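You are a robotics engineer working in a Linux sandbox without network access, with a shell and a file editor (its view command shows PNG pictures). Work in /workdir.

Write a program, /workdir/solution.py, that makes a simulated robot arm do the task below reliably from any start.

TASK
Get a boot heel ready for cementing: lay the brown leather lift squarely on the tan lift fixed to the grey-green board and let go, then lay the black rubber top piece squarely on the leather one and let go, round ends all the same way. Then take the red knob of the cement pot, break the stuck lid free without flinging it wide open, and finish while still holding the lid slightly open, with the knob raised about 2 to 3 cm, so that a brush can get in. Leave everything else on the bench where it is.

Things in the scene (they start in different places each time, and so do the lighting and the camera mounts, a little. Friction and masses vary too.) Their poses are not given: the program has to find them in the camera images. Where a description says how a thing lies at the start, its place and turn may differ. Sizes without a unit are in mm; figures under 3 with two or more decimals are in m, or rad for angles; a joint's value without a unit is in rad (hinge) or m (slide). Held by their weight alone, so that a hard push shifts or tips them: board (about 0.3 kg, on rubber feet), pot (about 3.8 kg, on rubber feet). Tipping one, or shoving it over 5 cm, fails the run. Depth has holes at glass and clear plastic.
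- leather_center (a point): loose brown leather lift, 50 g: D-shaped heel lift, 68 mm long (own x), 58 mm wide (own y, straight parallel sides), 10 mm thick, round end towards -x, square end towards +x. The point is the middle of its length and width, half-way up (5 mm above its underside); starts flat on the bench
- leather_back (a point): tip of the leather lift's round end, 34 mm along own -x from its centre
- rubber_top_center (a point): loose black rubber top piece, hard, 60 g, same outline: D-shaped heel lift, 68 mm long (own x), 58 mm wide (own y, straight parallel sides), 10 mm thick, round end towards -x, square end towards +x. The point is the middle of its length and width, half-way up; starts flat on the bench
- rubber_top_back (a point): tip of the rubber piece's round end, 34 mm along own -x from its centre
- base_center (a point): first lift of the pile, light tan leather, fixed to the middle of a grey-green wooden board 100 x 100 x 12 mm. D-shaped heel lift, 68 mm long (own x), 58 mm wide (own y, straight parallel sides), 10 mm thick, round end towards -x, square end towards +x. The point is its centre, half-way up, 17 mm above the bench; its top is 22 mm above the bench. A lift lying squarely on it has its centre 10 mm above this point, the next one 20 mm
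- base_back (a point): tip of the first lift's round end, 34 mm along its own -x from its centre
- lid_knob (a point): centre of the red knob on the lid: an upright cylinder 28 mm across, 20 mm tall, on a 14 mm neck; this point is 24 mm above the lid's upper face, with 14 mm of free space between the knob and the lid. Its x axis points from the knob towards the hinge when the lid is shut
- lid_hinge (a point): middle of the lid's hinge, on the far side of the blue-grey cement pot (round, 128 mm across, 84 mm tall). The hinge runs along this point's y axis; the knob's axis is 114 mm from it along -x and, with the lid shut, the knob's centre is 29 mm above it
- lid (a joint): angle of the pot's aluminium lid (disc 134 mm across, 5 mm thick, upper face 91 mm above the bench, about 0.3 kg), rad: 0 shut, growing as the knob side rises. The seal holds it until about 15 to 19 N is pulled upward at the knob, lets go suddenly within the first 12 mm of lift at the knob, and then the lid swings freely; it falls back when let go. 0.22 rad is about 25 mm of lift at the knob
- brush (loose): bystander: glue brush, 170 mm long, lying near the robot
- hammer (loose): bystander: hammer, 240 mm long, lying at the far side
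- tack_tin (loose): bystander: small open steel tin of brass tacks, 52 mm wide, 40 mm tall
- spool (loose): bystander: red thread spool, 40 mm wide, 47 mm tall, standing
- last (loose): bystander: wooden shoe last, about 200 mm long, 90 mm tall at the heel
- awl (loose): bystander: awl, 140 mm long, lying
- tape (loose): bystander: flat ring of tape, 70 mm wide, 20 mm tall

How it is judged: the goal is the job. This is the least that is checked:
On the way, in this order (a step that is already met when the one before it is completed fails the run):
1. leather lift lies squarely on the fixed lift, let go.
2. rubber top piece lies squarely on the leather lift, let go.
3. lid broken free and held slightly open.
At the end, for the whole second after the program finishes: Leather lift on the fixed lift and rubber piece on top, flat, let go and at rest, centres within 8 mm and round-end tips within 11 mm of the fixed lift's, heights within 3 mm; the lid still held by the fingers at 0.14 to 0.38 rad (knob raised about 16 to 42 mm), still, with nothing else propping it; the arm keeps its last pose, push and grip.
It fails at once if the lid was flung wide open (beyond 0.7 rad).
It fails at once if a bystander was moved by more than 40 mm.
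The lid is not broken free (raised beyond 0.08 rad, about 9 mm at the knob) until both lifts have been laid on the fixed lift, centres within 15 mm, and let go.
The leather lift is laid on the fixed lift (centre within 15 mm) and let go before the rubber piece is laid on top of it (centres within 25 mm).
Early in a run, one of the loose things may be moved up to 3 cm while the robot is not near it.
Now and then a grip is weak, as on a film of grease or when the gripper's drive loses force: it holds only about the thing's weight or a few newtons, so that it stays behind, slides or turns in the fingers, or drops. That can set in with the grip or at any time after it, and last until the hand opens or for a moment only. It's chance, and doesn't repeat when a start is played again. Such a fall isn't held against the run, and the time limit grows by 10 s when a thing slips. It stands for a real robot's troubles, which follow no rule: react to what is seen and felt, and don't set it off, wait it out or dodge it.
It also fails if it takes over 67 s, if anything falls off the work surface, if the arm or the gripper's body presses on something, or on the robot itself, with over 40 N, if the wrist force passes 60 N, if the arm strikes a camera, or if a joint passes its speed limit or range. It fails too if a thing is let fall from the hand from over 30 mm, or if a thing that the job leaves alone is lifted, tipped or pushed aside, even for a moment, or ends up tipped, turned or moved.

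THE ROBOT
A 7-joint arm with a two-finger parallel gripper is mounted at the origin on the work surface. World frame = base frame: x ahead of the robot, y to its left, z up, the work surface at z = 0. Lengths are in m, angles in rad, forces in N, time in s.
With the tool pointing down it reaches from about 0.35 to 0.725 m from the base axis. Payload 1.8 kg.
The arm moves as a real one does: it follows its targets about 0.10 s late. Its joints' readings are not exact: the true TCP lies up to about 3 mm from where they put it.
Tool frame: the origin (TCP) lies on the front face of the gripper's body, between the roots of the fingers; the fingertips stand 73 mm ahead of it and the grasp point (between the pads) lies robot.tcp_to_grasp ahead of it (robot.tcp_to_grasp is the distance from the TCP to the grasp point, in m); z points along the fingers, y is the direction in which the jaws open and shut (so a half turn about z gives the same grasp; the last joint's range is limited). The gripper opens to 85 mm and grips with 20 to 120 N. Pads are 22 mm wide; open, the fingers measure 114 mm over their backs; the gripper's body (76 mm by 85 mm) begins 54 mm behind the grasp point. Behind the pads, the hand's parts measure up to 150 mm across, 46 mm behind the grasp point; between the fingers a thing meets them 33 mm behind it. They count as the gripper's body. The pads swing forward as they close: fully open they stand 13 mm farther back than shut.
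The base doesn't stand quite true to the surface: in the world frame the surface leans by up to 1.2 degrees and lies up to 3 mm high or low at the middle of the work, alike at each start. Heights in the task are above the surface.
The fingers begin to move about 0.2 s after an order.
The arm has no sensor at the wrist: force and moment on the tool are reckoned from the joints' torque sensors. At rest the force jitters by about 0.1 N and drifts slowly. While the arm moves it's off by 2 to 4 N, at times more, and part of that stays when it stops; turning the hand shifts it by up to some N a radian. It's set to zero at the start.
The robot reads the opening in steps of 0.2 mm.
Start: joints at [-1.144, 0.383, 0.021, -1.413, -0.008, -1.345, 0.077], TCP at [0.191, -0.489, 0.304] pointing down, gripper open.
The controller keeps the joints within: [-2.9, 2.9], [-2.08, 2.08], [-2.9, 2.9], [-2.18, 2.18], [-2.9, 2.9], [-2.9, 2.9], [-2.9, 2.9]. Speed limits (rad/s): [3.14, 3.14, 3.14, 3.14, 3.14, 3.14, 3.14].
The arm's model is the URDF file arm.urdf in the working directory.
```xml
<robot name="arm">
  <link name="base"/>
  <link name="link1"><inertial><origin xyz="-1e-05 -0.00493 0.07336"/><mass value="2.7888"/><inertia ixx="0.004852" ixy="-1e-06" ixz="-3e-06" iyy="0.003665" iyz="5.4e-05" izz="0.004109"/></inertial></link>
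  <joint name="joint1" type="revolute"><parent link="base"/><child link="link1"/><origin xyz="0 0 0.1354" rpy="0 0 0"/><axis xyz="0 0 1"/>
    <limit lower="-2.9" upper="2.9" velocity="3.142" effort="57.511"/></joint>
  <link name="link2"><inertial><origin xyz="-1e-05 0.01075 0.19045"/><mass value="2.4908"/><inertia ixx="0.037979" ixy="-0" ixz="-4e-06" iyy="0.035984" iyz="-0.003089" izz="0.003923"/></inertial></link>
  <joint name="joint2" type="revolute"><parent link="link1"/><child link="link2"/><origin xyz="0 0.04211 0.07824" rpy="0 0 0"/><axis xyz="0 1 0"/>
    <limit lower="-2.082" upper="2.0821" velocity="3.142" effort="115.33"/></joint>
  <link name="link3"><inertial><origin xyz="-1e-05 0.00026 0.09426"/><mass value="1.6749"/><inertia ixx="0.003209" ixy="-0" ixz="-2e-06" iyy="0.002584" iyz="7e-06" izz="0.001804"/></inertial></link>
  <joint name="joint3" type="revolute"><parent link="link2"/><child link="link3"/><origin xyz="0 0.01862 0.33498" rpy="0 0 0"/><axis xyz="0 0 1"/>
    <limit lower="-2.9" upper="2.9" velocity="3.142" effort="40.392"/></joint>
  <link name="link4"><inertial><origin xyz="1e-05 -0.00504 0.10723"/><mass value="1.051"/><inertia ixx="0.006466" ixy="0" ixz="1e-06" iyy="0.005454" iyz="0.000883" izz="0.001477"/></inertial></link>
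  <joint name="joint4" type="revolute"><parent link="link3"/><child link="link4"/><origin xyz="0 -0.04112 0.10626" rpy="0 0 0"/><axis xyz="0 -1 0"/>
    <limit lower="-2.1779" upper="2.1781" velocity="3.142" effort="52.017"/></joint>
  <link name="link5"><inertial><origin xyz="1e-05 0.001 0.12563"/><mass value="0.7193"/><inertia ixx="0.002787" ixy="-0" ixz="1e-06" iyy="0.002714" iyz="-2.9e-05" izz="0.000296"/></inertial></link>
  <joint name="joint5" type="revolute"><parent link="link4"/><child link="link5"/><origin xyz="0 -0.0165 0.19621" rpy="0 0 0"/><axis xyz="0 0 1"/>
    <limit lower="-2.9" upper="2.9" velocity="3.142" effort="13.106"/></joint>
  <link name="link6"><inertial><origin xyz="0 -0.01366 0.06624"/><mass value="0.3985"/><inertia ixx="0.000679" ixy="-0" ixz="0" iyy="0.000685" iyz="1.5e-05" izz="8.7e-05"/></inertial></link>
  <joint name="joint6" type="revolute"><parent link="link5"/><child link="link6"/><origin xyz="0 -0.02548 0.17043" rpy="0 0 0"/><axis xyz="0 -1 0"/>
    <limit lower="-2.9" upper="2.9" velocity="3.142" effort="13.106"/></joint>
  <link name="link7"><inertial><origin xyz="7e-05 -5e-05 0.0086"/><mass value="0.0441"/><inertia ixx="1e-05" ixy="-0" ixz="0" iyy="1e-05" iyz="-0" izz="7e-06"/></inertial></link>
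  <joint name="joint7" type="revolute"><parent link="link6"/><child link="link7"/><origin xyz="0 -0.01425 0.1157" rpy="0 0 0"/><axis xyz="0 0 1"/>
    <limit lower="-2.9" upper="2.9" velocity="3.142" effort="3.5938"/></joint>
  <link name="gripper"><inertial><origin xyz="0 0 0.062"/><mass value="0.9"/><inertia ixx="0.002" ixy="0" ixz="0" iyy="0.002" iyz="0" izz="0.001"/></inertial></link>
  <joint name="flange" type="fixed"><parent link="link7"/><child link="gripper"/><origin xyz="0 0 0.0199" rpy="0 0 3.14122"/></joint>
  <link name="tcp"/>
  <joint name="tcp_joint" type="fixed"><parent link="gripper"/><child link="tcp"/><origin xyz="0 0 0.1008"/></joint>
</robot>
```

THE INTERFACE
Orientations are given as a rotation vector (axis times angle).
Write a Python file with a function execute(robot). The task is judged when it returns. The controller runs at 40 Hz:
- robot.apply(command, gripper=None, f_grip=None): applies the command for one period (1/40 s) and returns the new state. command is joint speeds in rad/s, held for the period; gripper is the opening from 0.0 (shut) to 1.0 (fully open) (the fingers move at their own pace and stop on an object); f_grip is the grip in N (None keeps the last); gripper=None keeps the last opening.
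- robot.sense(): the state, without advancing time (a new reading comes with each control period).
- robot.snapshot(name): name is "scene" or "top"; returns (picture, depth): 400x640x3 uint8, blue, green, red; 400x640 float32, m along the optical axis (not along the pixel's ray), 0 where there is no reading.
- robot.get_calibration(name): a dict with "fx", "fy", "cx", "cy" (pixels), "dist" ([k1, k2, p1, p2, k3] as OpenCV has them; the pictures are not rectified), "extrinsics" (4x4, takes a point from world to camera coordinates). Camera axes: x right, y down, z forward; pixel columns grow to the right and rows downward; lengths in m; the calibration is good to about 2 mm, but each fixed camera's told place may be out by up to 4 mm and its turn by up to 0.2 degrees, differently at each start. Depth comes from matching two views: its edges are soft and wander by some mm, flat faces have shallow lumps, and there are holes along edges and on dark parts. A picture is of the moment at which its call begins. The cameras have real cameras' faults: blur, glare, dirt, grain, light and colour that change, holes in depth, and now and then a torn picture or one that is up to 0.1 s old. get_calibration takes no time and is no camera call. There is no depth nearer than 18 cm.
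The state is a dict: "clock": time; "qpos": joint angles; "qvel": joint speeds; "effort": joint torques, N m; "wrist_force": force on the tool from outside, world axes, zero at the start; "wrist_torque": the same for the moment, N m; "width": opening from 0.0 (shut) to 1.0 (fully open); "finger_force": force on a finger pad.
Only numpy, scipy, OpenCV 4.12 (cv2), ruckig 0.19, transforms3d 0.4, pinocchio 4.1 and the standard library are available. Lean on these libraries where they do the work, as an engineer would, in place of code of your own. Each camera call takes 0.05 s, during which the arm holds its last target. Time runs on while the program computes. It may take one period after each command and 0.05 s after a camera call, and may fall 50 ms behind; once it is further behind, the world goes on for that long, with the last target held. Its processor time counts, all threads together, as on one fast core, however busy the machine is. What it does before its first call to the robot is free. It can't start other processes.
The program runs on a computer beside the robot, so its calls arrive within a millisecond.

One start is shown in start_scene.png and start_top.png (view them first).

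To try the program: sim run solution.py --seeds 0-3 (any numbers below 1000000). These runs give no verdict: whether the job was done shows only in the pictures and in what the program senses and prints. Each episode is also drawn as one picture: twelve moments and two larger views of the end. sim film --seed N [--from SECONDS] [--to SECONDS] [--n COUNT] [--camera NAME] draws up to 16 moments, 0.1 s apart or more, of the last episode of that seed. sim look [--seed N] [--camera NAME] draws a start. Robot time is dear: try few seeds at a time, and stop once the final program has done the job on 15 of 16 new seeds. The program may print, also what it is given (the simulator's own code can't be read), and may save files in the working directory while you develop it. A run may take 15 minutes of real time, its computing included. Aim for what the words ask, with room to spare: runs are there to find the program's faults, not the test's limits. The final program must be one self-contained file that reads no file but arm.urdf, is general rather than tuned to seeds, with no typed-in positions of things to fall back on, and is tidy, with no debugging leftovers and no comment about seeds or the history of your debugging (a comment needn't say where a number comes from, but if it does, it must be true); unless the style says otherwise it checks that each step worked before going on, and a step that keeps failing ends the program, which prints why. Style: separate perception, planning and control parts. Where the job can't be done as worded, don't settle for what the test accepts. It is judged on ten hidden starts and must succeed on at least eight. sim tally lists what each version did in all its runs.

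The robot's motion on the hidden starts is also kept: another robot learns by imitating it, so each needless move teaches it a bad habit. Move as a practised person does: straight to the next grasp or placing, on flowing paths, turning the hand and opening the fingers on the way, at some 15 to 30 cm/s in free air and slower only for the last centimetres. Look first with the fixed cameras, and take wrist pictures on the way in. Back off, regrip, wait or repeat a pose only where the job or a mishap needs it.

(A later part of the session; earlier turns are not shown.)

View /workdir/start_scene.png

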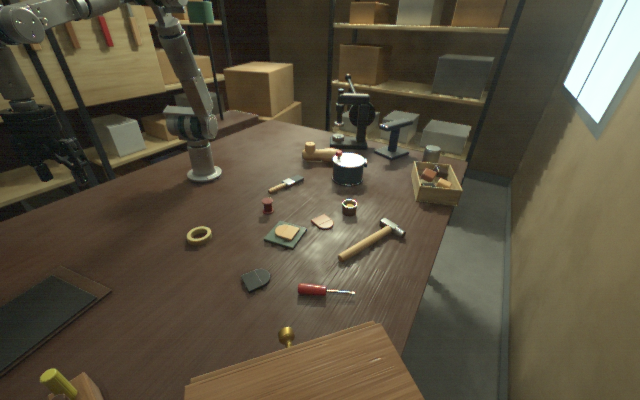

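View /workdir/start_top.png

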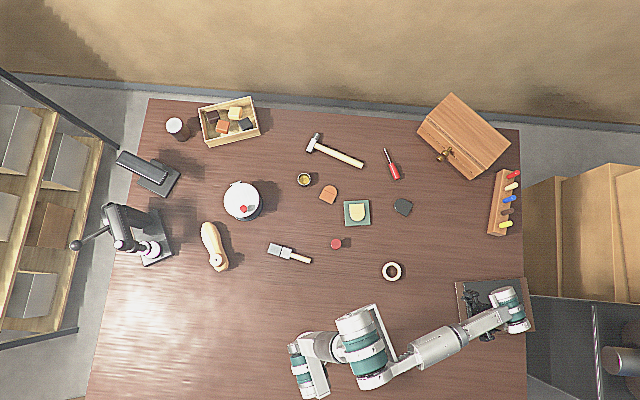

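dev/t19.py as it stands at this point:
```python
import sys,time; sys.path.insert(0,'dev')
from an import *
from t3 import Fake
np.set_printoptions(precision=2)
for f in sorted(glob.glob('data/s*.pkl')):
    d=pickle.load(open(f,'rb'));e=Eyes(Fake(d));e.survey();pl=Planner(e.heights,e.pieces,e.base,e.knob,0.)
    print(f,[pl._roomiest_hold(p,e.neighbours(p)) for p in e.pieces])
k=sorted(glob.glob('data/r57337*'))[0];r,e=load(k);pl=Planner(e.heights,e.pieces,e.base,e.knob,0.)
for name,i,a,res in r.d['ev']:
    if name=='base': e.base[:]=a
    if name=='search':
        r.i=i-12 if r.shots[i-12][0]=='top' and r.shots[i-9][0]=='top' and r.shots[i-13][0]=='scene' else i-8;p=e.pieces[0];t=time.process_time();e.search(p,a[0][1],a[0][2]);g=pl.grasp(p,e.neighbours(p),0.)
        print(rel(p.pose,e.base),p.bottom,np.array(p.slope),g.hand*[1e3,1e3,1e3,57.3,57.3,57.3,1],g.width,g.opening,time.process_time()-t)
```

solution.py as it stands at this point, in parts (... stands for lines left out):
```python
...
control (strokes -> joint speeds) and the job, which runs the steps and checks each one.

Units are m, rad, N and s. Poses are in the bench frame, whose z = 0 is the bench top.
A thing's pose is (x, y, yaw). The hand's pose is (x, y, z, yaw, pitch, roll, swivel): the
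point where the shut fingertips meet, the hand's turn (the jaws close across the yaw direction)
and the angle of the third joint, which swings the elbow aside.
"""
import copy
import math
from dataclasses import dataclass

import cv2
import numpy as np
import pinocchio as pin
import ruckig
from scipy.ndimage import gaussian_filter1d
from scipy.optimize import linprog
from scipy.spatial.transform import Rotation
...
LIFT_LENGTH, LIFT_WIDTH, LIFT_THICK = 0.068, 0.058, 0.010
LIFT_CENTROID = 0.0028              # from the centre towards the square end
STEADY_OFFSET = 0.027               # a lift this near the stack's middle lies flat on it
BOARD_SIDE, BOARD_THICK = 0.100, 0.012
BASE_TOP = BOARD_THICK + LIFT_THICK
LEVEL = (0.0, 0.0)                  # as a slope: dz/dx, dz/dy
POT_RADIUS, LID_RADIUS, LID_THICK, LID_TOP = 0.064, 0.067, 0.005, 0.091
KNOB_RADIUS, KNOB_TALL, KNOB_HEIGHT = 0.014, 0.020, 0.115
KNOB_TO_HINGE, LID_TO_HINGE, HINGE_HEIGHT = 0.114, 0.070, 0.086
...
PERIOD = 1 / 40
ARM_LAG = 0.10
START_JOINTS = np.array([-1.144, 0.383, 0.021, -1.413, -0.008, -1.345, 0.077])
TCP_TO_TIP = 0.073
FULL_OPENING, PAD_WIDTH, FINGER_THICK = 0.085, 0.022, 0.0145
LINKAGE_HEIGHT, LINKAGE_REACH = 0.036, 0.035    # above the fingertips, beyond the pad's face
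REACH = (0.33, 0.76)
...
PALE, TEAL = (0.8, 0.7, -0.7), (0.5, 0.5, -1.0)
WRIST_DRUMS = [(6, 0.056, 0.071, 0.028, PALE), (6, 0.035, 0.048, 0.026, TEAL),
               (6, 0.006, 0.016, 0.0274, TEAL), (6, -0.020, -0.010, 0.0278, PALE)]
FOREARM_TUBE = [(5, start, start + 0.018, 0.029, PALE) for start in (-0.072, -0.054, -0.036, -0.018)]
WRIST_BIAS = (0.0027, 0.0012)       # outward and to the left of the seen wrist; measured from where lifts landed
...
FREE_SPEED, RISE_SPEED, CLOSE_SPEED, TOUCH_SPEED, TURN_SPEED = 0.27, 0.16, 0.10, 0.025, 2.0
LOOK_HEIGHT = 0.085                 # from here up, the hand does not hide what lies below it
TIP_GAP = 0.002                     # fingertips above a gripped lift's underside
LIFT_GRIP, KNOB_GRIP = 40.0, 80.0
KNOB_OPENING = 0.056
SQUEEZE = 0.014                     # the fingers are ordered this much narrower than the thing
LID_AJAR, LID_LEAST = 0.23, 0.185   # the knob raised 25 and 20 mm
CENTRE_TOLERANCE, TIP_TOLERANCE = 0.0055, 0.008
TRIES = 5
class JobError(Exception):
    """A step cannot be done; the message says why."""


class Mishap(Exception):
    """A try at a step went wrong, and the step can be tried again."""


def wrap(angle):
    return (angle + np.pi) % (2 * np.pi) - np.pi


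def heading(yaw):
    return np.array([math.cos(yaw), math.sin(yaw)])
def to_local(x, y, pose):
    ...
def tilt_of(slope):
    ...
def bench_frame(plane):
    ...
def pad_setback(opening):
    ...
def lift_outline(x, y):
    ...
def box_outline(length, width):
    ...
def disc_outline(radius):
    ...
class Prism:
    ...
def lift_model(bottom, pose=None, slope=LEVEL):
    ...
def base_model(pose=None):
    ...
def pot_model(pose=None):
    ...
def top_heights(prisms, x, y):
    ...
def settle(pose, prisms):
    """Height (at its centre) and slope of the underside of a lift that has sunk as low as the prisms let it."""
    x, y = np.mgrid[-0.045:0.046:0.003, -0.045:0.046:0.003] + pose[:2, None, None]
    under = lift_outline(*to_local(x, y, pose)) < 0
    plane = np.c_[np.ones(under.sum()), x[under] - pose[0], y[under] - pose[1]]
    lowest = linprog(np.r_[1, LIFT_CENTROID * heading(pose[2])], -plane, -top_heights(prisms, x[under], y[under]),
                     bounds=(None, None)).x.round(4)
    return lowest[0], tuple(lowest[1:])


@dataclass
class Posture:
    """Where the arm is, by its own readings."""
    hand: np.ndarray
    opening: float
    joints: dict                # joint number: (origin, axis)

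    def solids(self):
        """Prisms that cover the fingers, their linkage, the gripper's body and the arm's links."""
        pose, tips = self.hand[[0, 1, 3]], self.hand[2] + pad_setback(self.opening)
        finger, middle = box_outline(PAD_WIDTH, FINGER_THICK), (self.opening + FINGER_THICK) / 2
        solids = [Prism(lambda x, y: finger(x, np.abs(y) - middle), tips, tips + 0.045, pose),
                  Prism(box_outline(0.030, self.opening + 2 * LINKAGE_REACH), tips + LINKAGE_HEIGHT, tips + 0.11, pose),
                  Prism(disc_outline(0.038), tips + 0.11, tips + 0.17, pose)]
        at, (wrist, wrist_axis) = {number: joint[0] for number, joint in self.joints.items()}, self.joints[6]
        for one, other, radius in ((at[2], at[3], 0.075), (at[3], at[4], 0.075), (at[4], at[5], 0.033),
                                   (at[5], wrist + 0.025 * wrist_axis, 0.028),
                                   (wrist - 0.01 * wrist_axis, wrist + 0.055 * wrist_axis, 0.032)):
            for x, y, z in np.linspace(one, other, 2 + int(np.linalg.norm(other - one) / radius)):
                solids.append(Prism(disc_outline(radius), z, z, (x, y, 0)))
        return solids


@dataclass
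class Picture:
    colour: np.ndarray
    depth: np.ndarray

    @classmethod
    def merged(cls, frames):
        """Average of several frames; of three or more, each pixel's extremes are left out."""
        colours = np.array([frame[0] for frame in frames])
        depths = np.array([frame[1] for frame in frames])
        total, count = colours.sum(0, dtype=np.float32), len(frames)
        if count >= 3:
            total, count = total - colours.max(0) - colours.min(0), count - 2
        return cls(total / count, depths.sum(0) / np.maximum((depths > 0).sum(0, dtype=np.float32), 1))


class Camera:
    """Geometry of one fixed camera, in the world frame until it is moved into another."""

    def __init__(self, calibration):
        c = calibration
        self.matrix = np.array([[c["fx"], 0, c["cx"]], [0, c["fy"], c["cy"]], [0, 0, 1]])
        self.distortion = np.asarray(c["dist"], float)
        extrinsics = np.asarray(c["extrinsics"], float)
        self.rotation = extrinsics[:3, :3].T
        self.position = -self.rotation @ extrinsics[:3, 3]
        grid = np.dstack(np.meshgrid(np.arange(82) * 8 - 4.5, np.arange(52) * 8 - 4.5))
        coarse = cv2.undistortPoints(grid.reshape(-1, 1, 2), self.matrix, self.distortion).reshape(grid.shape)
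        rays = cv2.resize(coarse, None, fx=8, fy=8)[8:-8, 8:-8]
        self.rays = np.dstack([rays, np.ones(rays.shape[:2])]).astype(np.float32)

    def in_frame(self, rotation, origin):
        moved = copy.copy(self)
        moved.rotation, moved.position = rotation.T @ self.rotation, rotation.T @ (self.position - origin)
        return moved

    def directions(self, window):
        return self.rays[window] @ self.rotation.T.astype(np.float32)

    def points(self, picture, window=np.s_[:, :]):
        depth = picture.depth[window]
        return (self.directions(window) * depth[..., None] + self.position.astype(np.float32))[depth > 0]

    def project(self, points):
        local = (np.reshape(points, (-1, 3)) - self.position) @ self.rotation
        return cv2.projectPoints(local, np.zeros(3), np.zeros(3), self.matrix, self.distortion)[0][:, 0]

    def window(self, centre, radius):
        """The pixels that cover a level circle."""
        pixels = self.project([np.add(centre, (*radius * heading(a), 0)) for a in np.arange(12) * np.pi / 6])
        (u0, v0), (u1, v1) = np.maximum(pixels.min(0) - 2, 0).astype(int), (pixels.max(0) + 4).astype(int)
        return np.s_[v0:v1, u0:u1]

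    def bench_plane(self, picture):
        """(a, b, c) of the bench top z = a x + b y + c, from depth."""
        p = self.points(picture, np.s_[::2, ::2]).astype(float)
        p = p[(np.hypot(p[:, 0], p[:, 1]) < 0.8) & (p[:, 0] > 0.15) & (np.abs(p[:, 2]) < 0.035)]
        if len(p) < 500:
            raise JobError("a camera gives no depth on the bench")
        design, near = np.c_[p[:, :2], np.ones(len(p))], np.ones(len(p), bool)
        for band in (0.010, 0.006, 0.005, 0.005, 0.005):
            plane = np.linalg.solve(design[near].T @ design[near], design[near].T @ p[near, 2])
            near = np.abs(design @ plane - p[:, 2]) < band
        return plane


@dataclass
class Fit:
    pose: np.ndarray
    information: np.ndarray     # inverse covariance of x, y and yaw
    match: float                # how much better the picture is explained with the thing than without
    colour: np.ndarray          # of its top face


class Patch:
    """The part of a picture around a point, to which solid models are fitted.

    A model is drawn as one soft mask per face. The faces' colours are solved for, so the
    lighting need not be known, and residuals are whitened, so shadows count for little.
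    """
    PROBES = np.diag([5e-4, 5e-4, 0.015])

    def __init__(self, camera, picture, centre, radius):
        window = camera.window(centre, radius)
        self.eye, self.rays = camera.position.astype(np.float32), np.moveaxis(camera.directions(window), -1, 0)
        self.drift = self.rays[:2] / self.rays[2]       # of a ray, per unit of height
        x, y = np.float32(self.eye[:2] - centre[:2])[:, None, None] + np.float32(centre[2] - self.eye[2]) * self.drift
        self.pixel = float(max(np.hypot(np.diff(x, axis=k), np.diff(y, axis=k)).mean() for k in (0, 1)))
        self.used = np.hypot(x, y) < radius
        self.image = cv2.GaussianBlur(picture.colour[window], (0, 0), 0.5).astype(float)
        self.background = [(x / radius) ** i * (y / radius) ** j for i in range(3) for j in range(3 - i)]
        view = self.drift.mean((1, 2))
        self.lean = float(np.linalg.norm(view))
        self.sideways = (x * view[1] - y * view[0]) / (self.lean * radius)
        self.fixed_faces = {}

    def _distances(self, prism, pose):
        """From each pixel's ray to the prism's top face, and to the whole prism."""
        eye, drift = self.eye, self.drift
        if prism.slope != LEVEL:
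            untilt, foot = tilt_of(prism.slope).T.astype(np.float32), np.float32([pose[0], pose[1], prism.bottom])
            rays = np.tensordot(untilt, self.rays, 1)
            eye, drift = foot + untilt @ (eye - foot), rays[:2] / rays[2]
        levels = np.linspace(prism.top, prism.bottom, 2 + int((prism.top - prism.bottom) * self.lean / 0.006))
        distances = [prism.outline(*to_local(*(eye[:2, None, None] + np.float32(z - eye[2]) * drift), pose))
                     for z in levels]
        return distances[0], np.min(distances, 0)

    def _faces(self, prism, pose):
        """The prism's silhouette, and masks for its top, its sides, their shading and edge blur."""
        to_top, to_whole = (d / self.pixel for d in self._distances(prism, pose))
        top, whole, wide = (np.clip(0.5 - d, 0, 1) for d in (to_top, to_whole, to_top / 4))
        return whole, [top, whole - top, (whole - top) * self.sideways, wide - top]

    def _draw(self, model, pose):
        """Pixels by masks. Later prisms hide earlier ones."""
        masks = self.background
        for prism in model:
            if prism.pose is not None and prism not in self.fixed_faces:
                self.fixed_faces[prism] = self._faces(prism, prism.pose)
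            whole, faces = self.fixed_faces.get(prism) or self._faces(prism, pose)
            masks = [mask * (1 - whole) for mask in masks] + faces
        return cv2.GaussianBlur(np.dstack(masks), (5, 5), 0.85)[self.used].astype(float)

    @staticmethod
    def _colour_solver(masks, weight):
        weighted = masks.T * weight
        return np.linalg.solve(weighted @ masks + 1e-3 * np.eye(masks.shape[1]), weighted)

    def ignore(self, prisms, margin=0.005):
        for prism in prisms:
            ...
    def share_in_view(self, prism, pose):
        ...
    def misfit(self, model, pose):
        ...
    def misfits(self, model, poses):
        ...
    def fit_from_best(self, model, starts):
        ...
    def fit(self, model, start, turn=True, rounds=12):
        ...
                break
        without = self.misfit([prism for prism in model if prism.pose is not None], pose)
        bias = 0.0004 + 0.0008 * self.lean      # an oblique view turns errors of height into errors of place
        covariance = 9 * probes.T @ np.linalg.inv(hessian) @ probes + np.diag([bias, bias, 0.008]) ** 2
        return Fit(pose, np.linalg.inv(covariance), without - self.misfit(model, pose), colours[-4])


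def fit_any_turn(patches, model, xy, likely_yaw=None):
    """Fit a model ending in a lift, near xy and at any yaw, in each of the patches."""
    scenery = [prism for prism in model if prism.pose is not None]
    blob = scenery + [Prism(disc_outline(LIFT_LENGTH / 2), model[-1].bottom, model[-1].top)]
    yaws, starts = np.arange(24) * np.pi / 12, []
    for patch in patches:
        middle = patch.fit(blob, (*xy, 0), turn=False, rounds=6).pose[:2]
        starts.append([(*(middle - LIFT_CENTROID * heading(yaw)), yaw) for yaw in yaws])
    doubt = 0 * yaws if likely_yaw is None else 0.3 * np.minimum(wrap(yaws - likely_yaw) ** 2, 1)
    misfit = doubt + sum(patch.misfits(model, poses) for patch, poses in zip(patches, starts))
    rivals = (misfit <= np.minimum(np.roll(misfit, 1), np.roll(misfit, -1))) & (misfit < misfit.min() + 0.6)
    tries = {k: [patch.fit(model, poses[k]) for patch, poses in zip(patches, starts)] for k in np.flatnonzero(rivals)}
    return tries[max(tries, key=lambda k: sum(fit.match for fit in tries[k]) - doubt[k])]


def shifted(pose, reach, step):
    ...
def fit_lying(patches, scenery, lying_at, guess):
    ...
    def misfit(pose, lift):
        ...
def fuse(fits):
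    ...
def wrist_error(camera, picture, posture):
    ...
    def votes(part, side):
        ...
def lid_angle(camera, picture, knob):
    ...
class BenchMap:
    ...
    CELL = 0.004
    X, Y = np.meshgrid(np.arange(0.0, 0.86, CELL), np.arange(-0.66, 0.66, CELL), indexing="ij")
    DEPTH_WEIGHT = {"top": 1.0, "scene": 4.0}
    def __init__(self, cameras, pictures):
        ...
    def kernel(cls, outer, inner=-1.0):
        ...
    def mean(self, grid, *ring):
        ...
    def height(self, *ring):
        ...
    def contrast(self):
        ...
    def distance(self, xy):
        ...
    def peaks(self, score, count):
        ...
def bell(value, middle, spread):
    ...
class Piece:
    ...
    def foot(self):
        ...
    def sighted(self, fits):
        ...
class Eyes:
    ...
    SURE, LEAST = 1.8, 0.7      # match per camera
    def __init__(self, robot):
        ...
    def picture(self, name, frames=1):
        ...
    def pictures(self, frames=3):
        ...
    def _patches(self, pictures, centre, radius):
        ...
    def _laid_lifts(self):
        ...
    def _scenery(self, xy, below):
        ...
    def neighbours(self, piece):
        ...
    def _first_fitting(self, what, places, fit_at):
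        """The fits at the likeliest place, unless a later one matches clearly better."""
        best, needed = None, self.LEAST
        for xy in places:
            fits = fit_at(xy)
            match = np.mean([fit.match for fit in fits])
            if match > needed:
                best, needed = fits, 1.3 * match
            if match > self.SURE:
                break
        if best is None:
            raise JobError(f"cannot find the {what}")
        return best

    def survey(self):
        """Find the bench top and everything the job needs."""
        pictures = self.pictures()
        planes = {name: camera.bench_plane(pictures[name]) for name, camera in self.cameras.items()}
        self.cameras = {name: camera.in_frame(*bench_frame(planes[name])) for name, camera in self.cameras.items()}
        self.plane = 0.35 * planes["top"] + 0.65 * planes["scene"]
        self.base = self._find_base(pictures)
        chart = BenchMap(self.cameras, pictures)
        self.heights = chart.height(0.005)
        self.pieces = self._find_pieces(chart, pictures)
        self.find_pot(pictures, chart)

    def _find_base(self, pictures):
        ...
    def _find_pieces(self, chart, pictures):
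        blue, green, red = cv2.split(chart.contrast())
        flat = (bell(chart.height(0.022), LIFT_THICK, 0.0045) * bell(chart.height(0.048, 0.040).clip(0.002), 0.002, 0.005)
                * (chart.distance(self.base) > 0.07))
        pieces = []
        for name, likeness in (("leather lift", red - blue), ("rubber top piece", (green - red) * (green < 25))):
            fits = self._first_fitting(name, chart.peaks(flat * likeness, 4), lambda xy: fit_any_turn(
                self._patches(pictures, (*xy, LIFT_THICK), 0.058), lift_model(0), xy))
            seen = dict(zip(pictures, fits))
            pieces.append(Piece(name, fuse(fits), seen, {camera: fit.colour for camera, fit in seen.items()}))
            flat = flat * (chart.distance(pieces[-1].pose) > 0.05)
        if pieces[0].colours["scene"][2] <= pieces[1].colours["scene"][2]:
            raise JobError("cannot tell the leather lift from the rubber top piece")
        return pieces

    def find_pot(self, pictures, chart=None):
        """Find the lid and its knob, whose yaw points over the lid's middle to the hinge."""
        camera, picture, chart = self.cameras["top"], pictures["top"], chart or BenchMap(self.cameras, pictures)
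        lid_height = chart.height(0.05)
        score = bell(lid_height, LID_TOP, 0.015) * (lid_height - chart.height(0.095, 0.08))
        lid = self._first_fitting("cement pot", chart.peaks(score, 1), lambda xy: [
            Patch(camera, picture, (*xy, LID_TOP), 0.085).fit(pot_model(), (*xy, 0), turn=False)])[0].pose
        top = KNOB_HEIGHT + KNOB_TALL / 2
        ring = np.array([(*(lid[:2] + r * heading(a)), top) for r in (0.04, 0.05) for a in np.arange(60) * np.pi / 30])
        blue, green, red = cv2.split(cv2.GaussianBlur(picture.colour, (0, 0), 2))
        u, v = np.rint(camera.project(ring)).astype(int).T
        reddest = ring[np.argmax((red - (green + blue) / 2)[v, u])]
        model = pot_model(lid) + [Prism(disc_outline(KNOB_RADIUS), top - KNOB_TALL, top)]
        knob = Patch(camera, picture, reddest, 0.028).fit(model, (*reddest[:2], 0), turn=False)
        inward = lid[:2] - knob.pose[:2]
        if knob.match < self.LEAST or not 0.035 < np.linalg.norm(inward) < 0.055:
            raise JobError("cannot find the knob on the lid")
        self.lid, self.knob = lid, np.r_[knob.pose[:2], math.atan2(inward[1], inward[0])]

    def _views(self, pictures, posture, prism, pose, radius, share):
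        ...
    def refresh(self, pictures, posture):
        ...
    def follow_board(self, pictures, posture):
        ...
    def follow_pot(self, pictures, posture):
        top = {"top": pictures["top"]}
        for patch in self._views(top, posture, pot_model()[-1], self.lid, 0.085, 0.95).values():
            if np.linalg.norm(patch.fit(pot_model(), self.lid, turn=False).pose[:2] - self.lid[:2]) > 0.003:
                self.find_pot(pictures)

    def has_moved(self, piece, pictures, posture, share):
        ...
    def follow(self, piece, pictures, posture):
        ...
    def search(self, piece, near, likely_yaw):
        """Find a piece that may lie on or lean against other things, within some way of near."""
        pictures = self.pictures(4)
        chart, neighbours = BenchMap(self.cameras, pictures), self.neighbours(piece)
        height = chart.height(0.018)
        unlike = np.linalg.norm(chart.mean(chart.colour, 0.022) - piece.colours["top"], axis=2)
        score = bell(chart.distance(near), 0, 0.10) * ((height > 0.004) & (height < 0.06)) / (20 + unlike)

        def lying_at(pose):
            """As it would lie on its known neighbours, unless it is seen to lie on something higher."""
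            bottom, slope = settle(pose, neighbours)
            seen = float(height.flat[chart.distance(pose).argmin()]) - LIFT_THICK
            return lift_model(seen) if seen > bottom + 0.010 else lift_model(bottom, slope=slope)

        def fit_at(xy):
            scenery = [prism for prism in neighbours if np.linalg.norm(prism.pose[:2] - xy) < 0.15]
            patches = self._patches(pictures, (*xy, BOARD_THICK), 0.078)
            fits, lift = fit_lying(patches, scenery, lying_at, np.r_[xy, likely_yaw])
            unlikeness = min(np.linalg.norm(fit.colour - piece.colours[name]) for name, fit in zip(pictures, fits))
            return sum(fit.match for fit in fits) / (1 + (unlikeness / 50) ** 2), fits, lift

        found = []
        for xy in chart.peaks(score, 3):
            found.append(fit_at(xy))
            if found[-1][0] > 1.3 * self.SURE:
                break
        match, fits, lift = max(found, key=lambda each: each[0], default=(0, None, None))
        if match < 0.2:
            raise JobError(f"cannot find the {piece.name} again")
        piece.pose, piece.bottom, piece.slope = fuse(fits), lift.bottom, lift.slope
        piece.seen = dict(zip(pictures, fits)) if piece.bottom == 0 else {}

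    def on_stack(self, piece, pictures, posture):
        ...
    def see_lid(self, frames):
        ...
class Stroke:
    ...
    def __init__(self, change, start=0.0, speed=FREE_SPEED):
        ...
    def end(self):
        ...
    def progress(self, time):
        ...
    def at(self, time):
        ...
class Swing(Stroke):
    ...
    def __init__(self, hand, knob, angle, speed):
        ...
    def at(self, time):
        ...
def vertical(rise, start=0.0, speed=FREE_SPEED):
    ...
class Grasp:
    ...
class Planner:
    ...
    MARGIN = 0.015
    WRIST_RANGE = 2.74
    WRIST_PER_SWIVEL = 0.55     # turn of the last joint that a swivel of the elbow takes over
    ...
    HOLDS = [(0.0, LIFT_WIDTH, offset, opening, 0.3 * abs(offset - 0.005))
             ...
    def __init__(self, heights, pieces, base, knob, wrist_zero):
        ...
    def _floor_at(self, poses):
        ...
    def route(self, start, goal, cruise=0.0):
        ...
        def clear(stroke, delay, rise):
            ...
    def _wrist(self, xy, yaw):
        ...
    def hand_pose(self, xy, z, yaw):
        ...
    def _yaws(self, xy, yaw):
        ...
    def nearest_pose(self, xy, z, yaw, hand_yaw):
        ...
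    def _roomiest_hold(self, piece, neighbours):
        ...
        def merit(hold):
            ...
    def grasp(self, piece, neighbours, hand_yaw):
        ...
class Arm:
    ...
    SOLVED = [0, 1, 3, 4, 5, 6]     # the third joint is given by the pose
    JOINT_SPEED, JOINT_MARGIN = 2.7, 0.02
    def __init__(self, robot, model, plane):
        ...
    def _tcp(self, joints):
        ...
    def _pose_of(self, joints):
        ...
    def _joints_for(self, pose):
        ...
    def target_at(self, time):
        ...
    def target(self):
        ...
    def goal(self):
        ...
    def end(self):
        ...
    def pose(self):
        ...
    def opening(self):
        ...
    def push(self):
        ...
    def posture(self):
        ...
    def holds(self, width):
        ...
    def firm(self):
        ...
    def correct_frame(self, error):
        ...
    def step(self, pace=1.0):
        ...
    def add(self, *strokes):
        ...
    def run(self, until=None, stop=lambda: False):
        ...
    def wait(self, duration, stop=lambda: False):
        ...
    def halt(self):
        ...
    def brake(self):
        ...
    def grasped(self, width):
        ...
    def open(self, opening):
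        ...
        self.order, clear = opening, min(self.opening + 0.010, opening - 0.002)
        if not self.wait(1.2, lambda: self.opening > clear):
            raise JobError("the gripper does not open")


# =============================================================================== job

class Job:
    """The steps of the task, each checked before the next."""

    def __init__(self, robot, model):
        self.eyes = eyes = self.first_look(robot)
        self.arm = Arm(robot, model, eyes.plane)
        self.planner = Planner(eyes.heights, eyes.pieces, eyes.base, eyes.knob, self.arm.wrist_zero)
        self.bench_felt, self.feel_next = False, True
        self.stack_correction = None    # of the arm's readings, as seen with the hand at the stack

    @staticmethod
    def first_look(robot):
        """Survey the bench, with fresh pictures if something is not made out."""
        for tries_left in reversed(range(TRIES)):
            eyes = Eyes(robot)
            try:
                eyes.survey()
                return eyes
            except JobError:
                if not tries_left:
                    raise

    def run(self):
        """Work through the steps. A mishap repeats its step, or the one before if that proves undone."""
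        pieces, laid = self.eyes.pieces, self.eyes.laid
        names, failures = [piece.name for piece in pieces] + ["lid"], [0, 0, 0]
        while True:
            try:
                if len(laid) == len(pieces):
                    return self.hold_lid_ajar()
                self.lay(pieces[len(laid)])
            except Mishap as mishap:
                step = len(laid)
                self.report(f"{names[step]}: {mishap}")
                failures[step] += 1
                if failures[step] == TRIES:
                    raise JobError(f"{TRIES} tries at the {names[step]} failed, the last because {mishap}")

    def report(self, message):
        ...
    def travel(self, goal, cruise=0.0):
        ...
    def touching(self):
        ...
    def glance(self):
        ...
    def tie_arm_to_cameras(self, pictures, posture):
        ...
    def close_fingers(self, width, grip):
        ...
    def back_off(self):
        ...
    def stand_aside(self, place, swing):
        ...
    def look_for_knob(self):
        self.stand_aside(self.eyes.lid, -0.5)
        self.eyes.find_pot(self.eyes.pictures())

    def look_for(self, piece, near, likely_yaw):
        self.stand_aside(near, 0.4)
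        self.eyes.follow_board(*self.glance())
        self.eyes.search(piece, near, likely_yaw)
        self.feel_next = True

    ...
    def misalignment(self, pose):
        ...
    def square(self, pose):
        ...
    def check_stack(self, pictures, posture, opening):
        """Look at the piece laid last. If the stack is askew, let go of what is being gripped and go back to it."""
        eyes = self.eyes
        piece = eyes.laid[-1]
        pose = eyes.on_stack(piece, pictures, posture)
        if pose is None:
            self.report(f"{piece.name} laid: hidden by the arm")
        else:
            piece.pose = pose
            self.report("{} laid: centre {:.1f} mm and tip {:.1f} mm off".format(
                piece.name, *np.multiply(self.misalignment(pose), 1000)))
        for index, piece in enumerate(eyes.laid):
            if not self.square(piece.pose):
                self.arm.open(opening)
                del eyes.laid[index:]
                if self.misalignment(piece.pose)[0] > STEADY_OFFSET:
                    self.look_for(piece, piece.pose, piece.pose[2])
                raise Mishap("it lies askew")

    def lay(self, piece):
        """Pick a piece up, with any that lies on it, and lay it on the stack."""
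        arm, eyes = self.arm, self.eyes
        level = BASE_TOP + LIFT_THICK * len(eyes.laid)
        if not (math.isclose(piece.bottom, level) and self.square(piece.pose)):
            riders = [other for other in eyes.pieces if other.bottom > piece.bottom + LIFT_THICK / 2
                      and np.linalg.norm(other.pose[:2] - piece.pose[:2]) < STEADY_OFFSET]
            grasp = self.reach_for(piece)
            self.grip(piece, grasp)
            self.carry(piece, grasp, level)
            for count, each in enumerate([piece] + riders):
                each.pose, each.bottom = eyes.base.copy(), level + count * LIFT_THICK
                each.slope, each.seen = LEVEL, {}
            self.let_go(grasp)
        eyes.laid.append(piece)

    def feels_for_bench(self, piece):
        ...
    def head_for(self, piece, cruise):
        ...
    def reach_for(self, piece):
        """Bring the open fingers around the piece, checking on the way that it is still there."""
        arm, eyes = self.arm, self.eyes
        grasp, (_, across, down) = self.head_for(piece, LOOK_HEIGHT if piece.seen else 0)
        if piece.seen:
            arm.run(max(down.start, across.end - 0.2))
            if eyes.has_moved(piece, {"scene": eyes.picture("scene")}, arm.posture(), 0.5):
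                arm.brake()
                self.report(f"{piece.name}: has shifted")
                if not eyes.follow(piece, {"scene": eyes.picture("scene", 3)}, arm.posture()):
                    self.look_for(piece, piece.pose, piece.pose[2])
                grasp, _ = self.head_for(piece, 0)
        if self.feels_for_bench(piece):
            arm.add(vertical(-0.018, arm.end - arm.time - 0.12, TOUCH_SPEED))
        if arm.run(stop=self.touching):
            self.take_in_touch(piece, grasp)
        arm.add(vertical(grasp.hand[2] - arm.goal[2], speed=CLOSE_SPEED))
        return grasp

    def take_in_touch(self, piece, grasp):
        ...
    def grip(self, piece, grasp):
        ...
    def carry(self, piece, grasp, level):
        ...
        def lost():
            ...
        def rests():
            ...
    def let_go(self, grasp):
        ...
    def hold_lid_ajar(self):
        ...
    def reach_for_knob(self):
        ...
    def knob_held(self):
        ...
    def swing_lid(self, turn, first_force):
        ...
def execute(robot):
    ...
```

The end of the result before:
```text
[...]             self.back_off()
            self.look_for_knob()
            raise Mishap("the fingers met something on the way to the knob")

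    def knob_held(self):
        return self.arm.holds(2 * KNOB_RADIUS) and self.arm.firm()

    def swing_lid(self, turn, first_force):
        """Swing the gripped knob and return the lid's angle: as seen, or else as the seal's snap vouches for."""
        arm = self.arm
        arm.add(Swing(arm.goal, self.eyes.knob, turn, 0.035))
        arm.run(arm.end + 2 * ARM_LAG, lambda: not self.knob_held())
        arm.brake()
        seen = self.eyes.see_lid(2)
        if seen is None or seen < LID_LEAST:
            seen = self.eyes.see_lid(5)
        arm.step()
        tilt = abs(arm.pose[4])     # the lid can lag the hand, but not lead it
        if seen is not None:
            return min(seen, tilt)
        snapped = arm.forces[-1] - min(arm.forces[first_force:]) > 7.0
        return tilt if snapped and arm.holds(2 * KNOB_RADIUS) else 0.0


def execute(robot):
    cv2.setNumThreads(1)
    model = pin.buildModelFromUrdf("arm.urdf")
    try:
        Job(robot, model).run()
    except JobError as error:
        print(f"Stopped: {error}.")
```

```bash
cd /workdir && python3 - <<'E'
s=open('solution.py').read()
def rep(a,b,n=1):
    global s
    assert s.count(a)==n,(s.count(a),a)
    s=s.replace(a,b)
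def between(a,b,new):
    global s
    i=s.index(a);j=s.index(b,i);s=s[:i]+new+s[j:]
rep("import copy\nimport math\n","import contextlib\nimport copy\nimport math\n")
rep('''def wrap(angle):''','''class NotFound(JobError):
    """The cameras do not make a thing out."""


def wrap(angle):''')
for m in ('"a camera gives no depth','f"cannot find the {what}','"cannot tell the leather','"cannot find the knob','f"cannot find the {piece.name}'):
    rep("raise JobError("+m,"raise NotFound("+m)
between("    @staticmethod\n    def first_look",'    def run(self):\n        """Work',"")
rep("self.eyes = eyes = self.first_look(robot)","self.eyes = eyes = keep_looking(lambda: Eyes(robot).survey())")
rep("""        self.find_pot(pictures, chart)
""","""        self.find_pot(pictures, chart)
        return self
""")
rep('''class Job:
''','''def keep_looking(look):
    """Repeat a look, with fresh pictures, while it does not make its thing out."""
    for _ in range(TRIES - 1):
        with contextlib.suppress(NotFound):
            return look()
    return look()


class Job:
''')
rep("        self.eyes.find_pot(self.eyes.pictures())","        keep_looking(lambda: self.eyes.find_pot(self.eyes.pictures()))")
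rep("        self.eyes.search(piece, near, likely_yaw)\n","        keep_looking(lambda: self.eyes.search(piece, near, likely_yaw))\n")
rep("""                self.find_pot(pictures)
""","""                with contextlib.suppress(NotFound):
                    self.find_pot(pictures)
""")
rep("""(lid_height - chart.height(0.095, 0.08))
""","""(lid_height - chart.height(0.095, 0.08))
        if self.lid is not None:
            score *= chart.distance(self.lid) < 0.06
""")
rep("""        flat = (bell(chart.height(0.022), LIFT_THICK, 0.0045) * bell(chart.height(0.048, 0.040).clip(0.002), 0.002, 0.005)
                * (chart.distance(self.base) > 0.07))
""","""        free = bell(chart.height(0.048, 0.040).clip(0.002), 0.002, 0.005) * (chart.distance(self.base) > 0.07)
        flat = bell(chart.height(0.022), LIFT_THICK, 0.0045) * free
""")
rep("""        arm, eyes = self.arm, self.eyes
        level = BASE_TOP""","""        eyes = self.eyes
        level = BASE_TOP""")
rep("def fit_any_turn(patches, model, xy, likely_yaw=None):","def fit_any_turn(patches, model, xy, likely_yaw=None):")
open('solution.py','w').write(s)
E
python3 -m pyflakes solution.py; awk 'length>120{print FILENAME": "FNR}' solution.py; python3 dev/t19.py | tail -7 | cut -c1-120; sim run solution.py --seeds 100-103
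```

```text
data/s10_6320.pkl [(0.0, 0.058, 0.005, 0.08), (0.0, 0.058, 0.005, 0.08)]
data/s11_6317.pkl [(0.0, 0.058, 0.005, 0.08), (0.0, 0.058, 0.005, 0.08)]
[21.17 28.13 20.15] 0.0223 [ 0.09 -0.46] [ 459.13 -244.58   20.38   31.43    9.22  -23.91   -0.  ] 0.058 0.08 0.41582238
[16.9  40.54 23.36] 0.0154 [ 0.08 -0.39] [ 457.49 -229.92   12.54   34.64    8.95  -20.07   -0.  ] 0.058 0.072 0.4006364
[13.46 49.12 25.89] 0.0143 [ 0.07 -0.36] [ 452.29 -221.93   11.41   37.17    9.    -18.09   -0.  ] 0.058 0.076 0.4071658
[13.54 49.06 25.43] 0.0143 [ 0.07 -0.36] [ 447.57 -225.44   12.3    36.72    8.85  -18.16   -0.  ] 0.058 0.076 0.4105902
[13.64 48.98 25.5 ] 0.0147 [ 0.07 -0.37] [ 447.69 -225.52   12.71   36.78    9.14  -18.66   -0.  ] 0.058 0.076 0.4128465
seed 100: ran (18.6 s, 0.97 s of it while the program computed)
  peaks (forces smoothed over 0.04 s; joint_speed as a share of its limit): {'wrist_N': 13.72, 'joint_speed': 0.44}
  printed:
     10.0 s  leather lift laid: centre 0.6 mm and tip 1.0 mm off
     15.9 s  rubber top piece laid: centre 0.3 mm and tip 0.3 mm off
     17.3 s  lid held ajar at 0.23 rad
seed 101: ran (17.15 s, 0.53 s of it while the program computed)
  peaks (forces smoothed over 0.04 s; joint_speed as a share of its limit): {'wrist_N': 15.94, 'joint_speed': 0.82}
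  printed:
      9.5 s  leather lift laid: centre 2.3 mm and tip 3.0 mm off
     14.5 s  rubber top piece laid: centre 2.5 mm and tip 2.5 mm off
     15.8 s  lid held ajar at 0.21 rad
seed 102: ran (18.42 s, 0.68 s of it while the program computed)
  peaks (forces smoothed over 0.04 s; joint_speed as a share of its limit): {'wrist_N': 13.69, 'joint_speed': 0.53}
  printed:
      8.6 s  leather lift laid: centre 2.4 mm and tip 2.4 mm off
      9.3 s  rubber top piece: it slipped out of the fingers
      9.7 s  rubber top piece: has shifted
     11.0 s  leather lift laid: centre 2.3 mm and tip 2.4 mm off
     15.8 s  rubber top piece laid: centre 2.3 mm and tip 1.8 mm off
     17.1 s  lid held ajar at 0.23 rad
seed 103: ran (18.52 s, 0.57 s of it while the program computed)
  peaks (forces smoothed over 0.04 s; joint_speed as a share of its limit): {'wrist_N': 15.4, 'joint_speed': 0.54}
  printed:
     10.0 s  leather lift laid: centre 2.1 mm and tip 2.0 mm off
     15.9 s  rubber top piece laid: centre 1.7 mm and tip 1.6 mm off
     17.2 s  lid held ajar at 0.23 rad
seed 100 drawn, picture: /workdir/pics/film_43_100.png
seed 101 drawn, picture: /workdir/pics/film_43_101.png
seed 102 drawn, picture: /workdir/pics/film_43_102.png
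seed 103 drawn, picture: /workdir/pics/film_43_103.png
4 run
```

View /workdir/pics/film_43_100.png

View /workdir/pics/film_43_102.png

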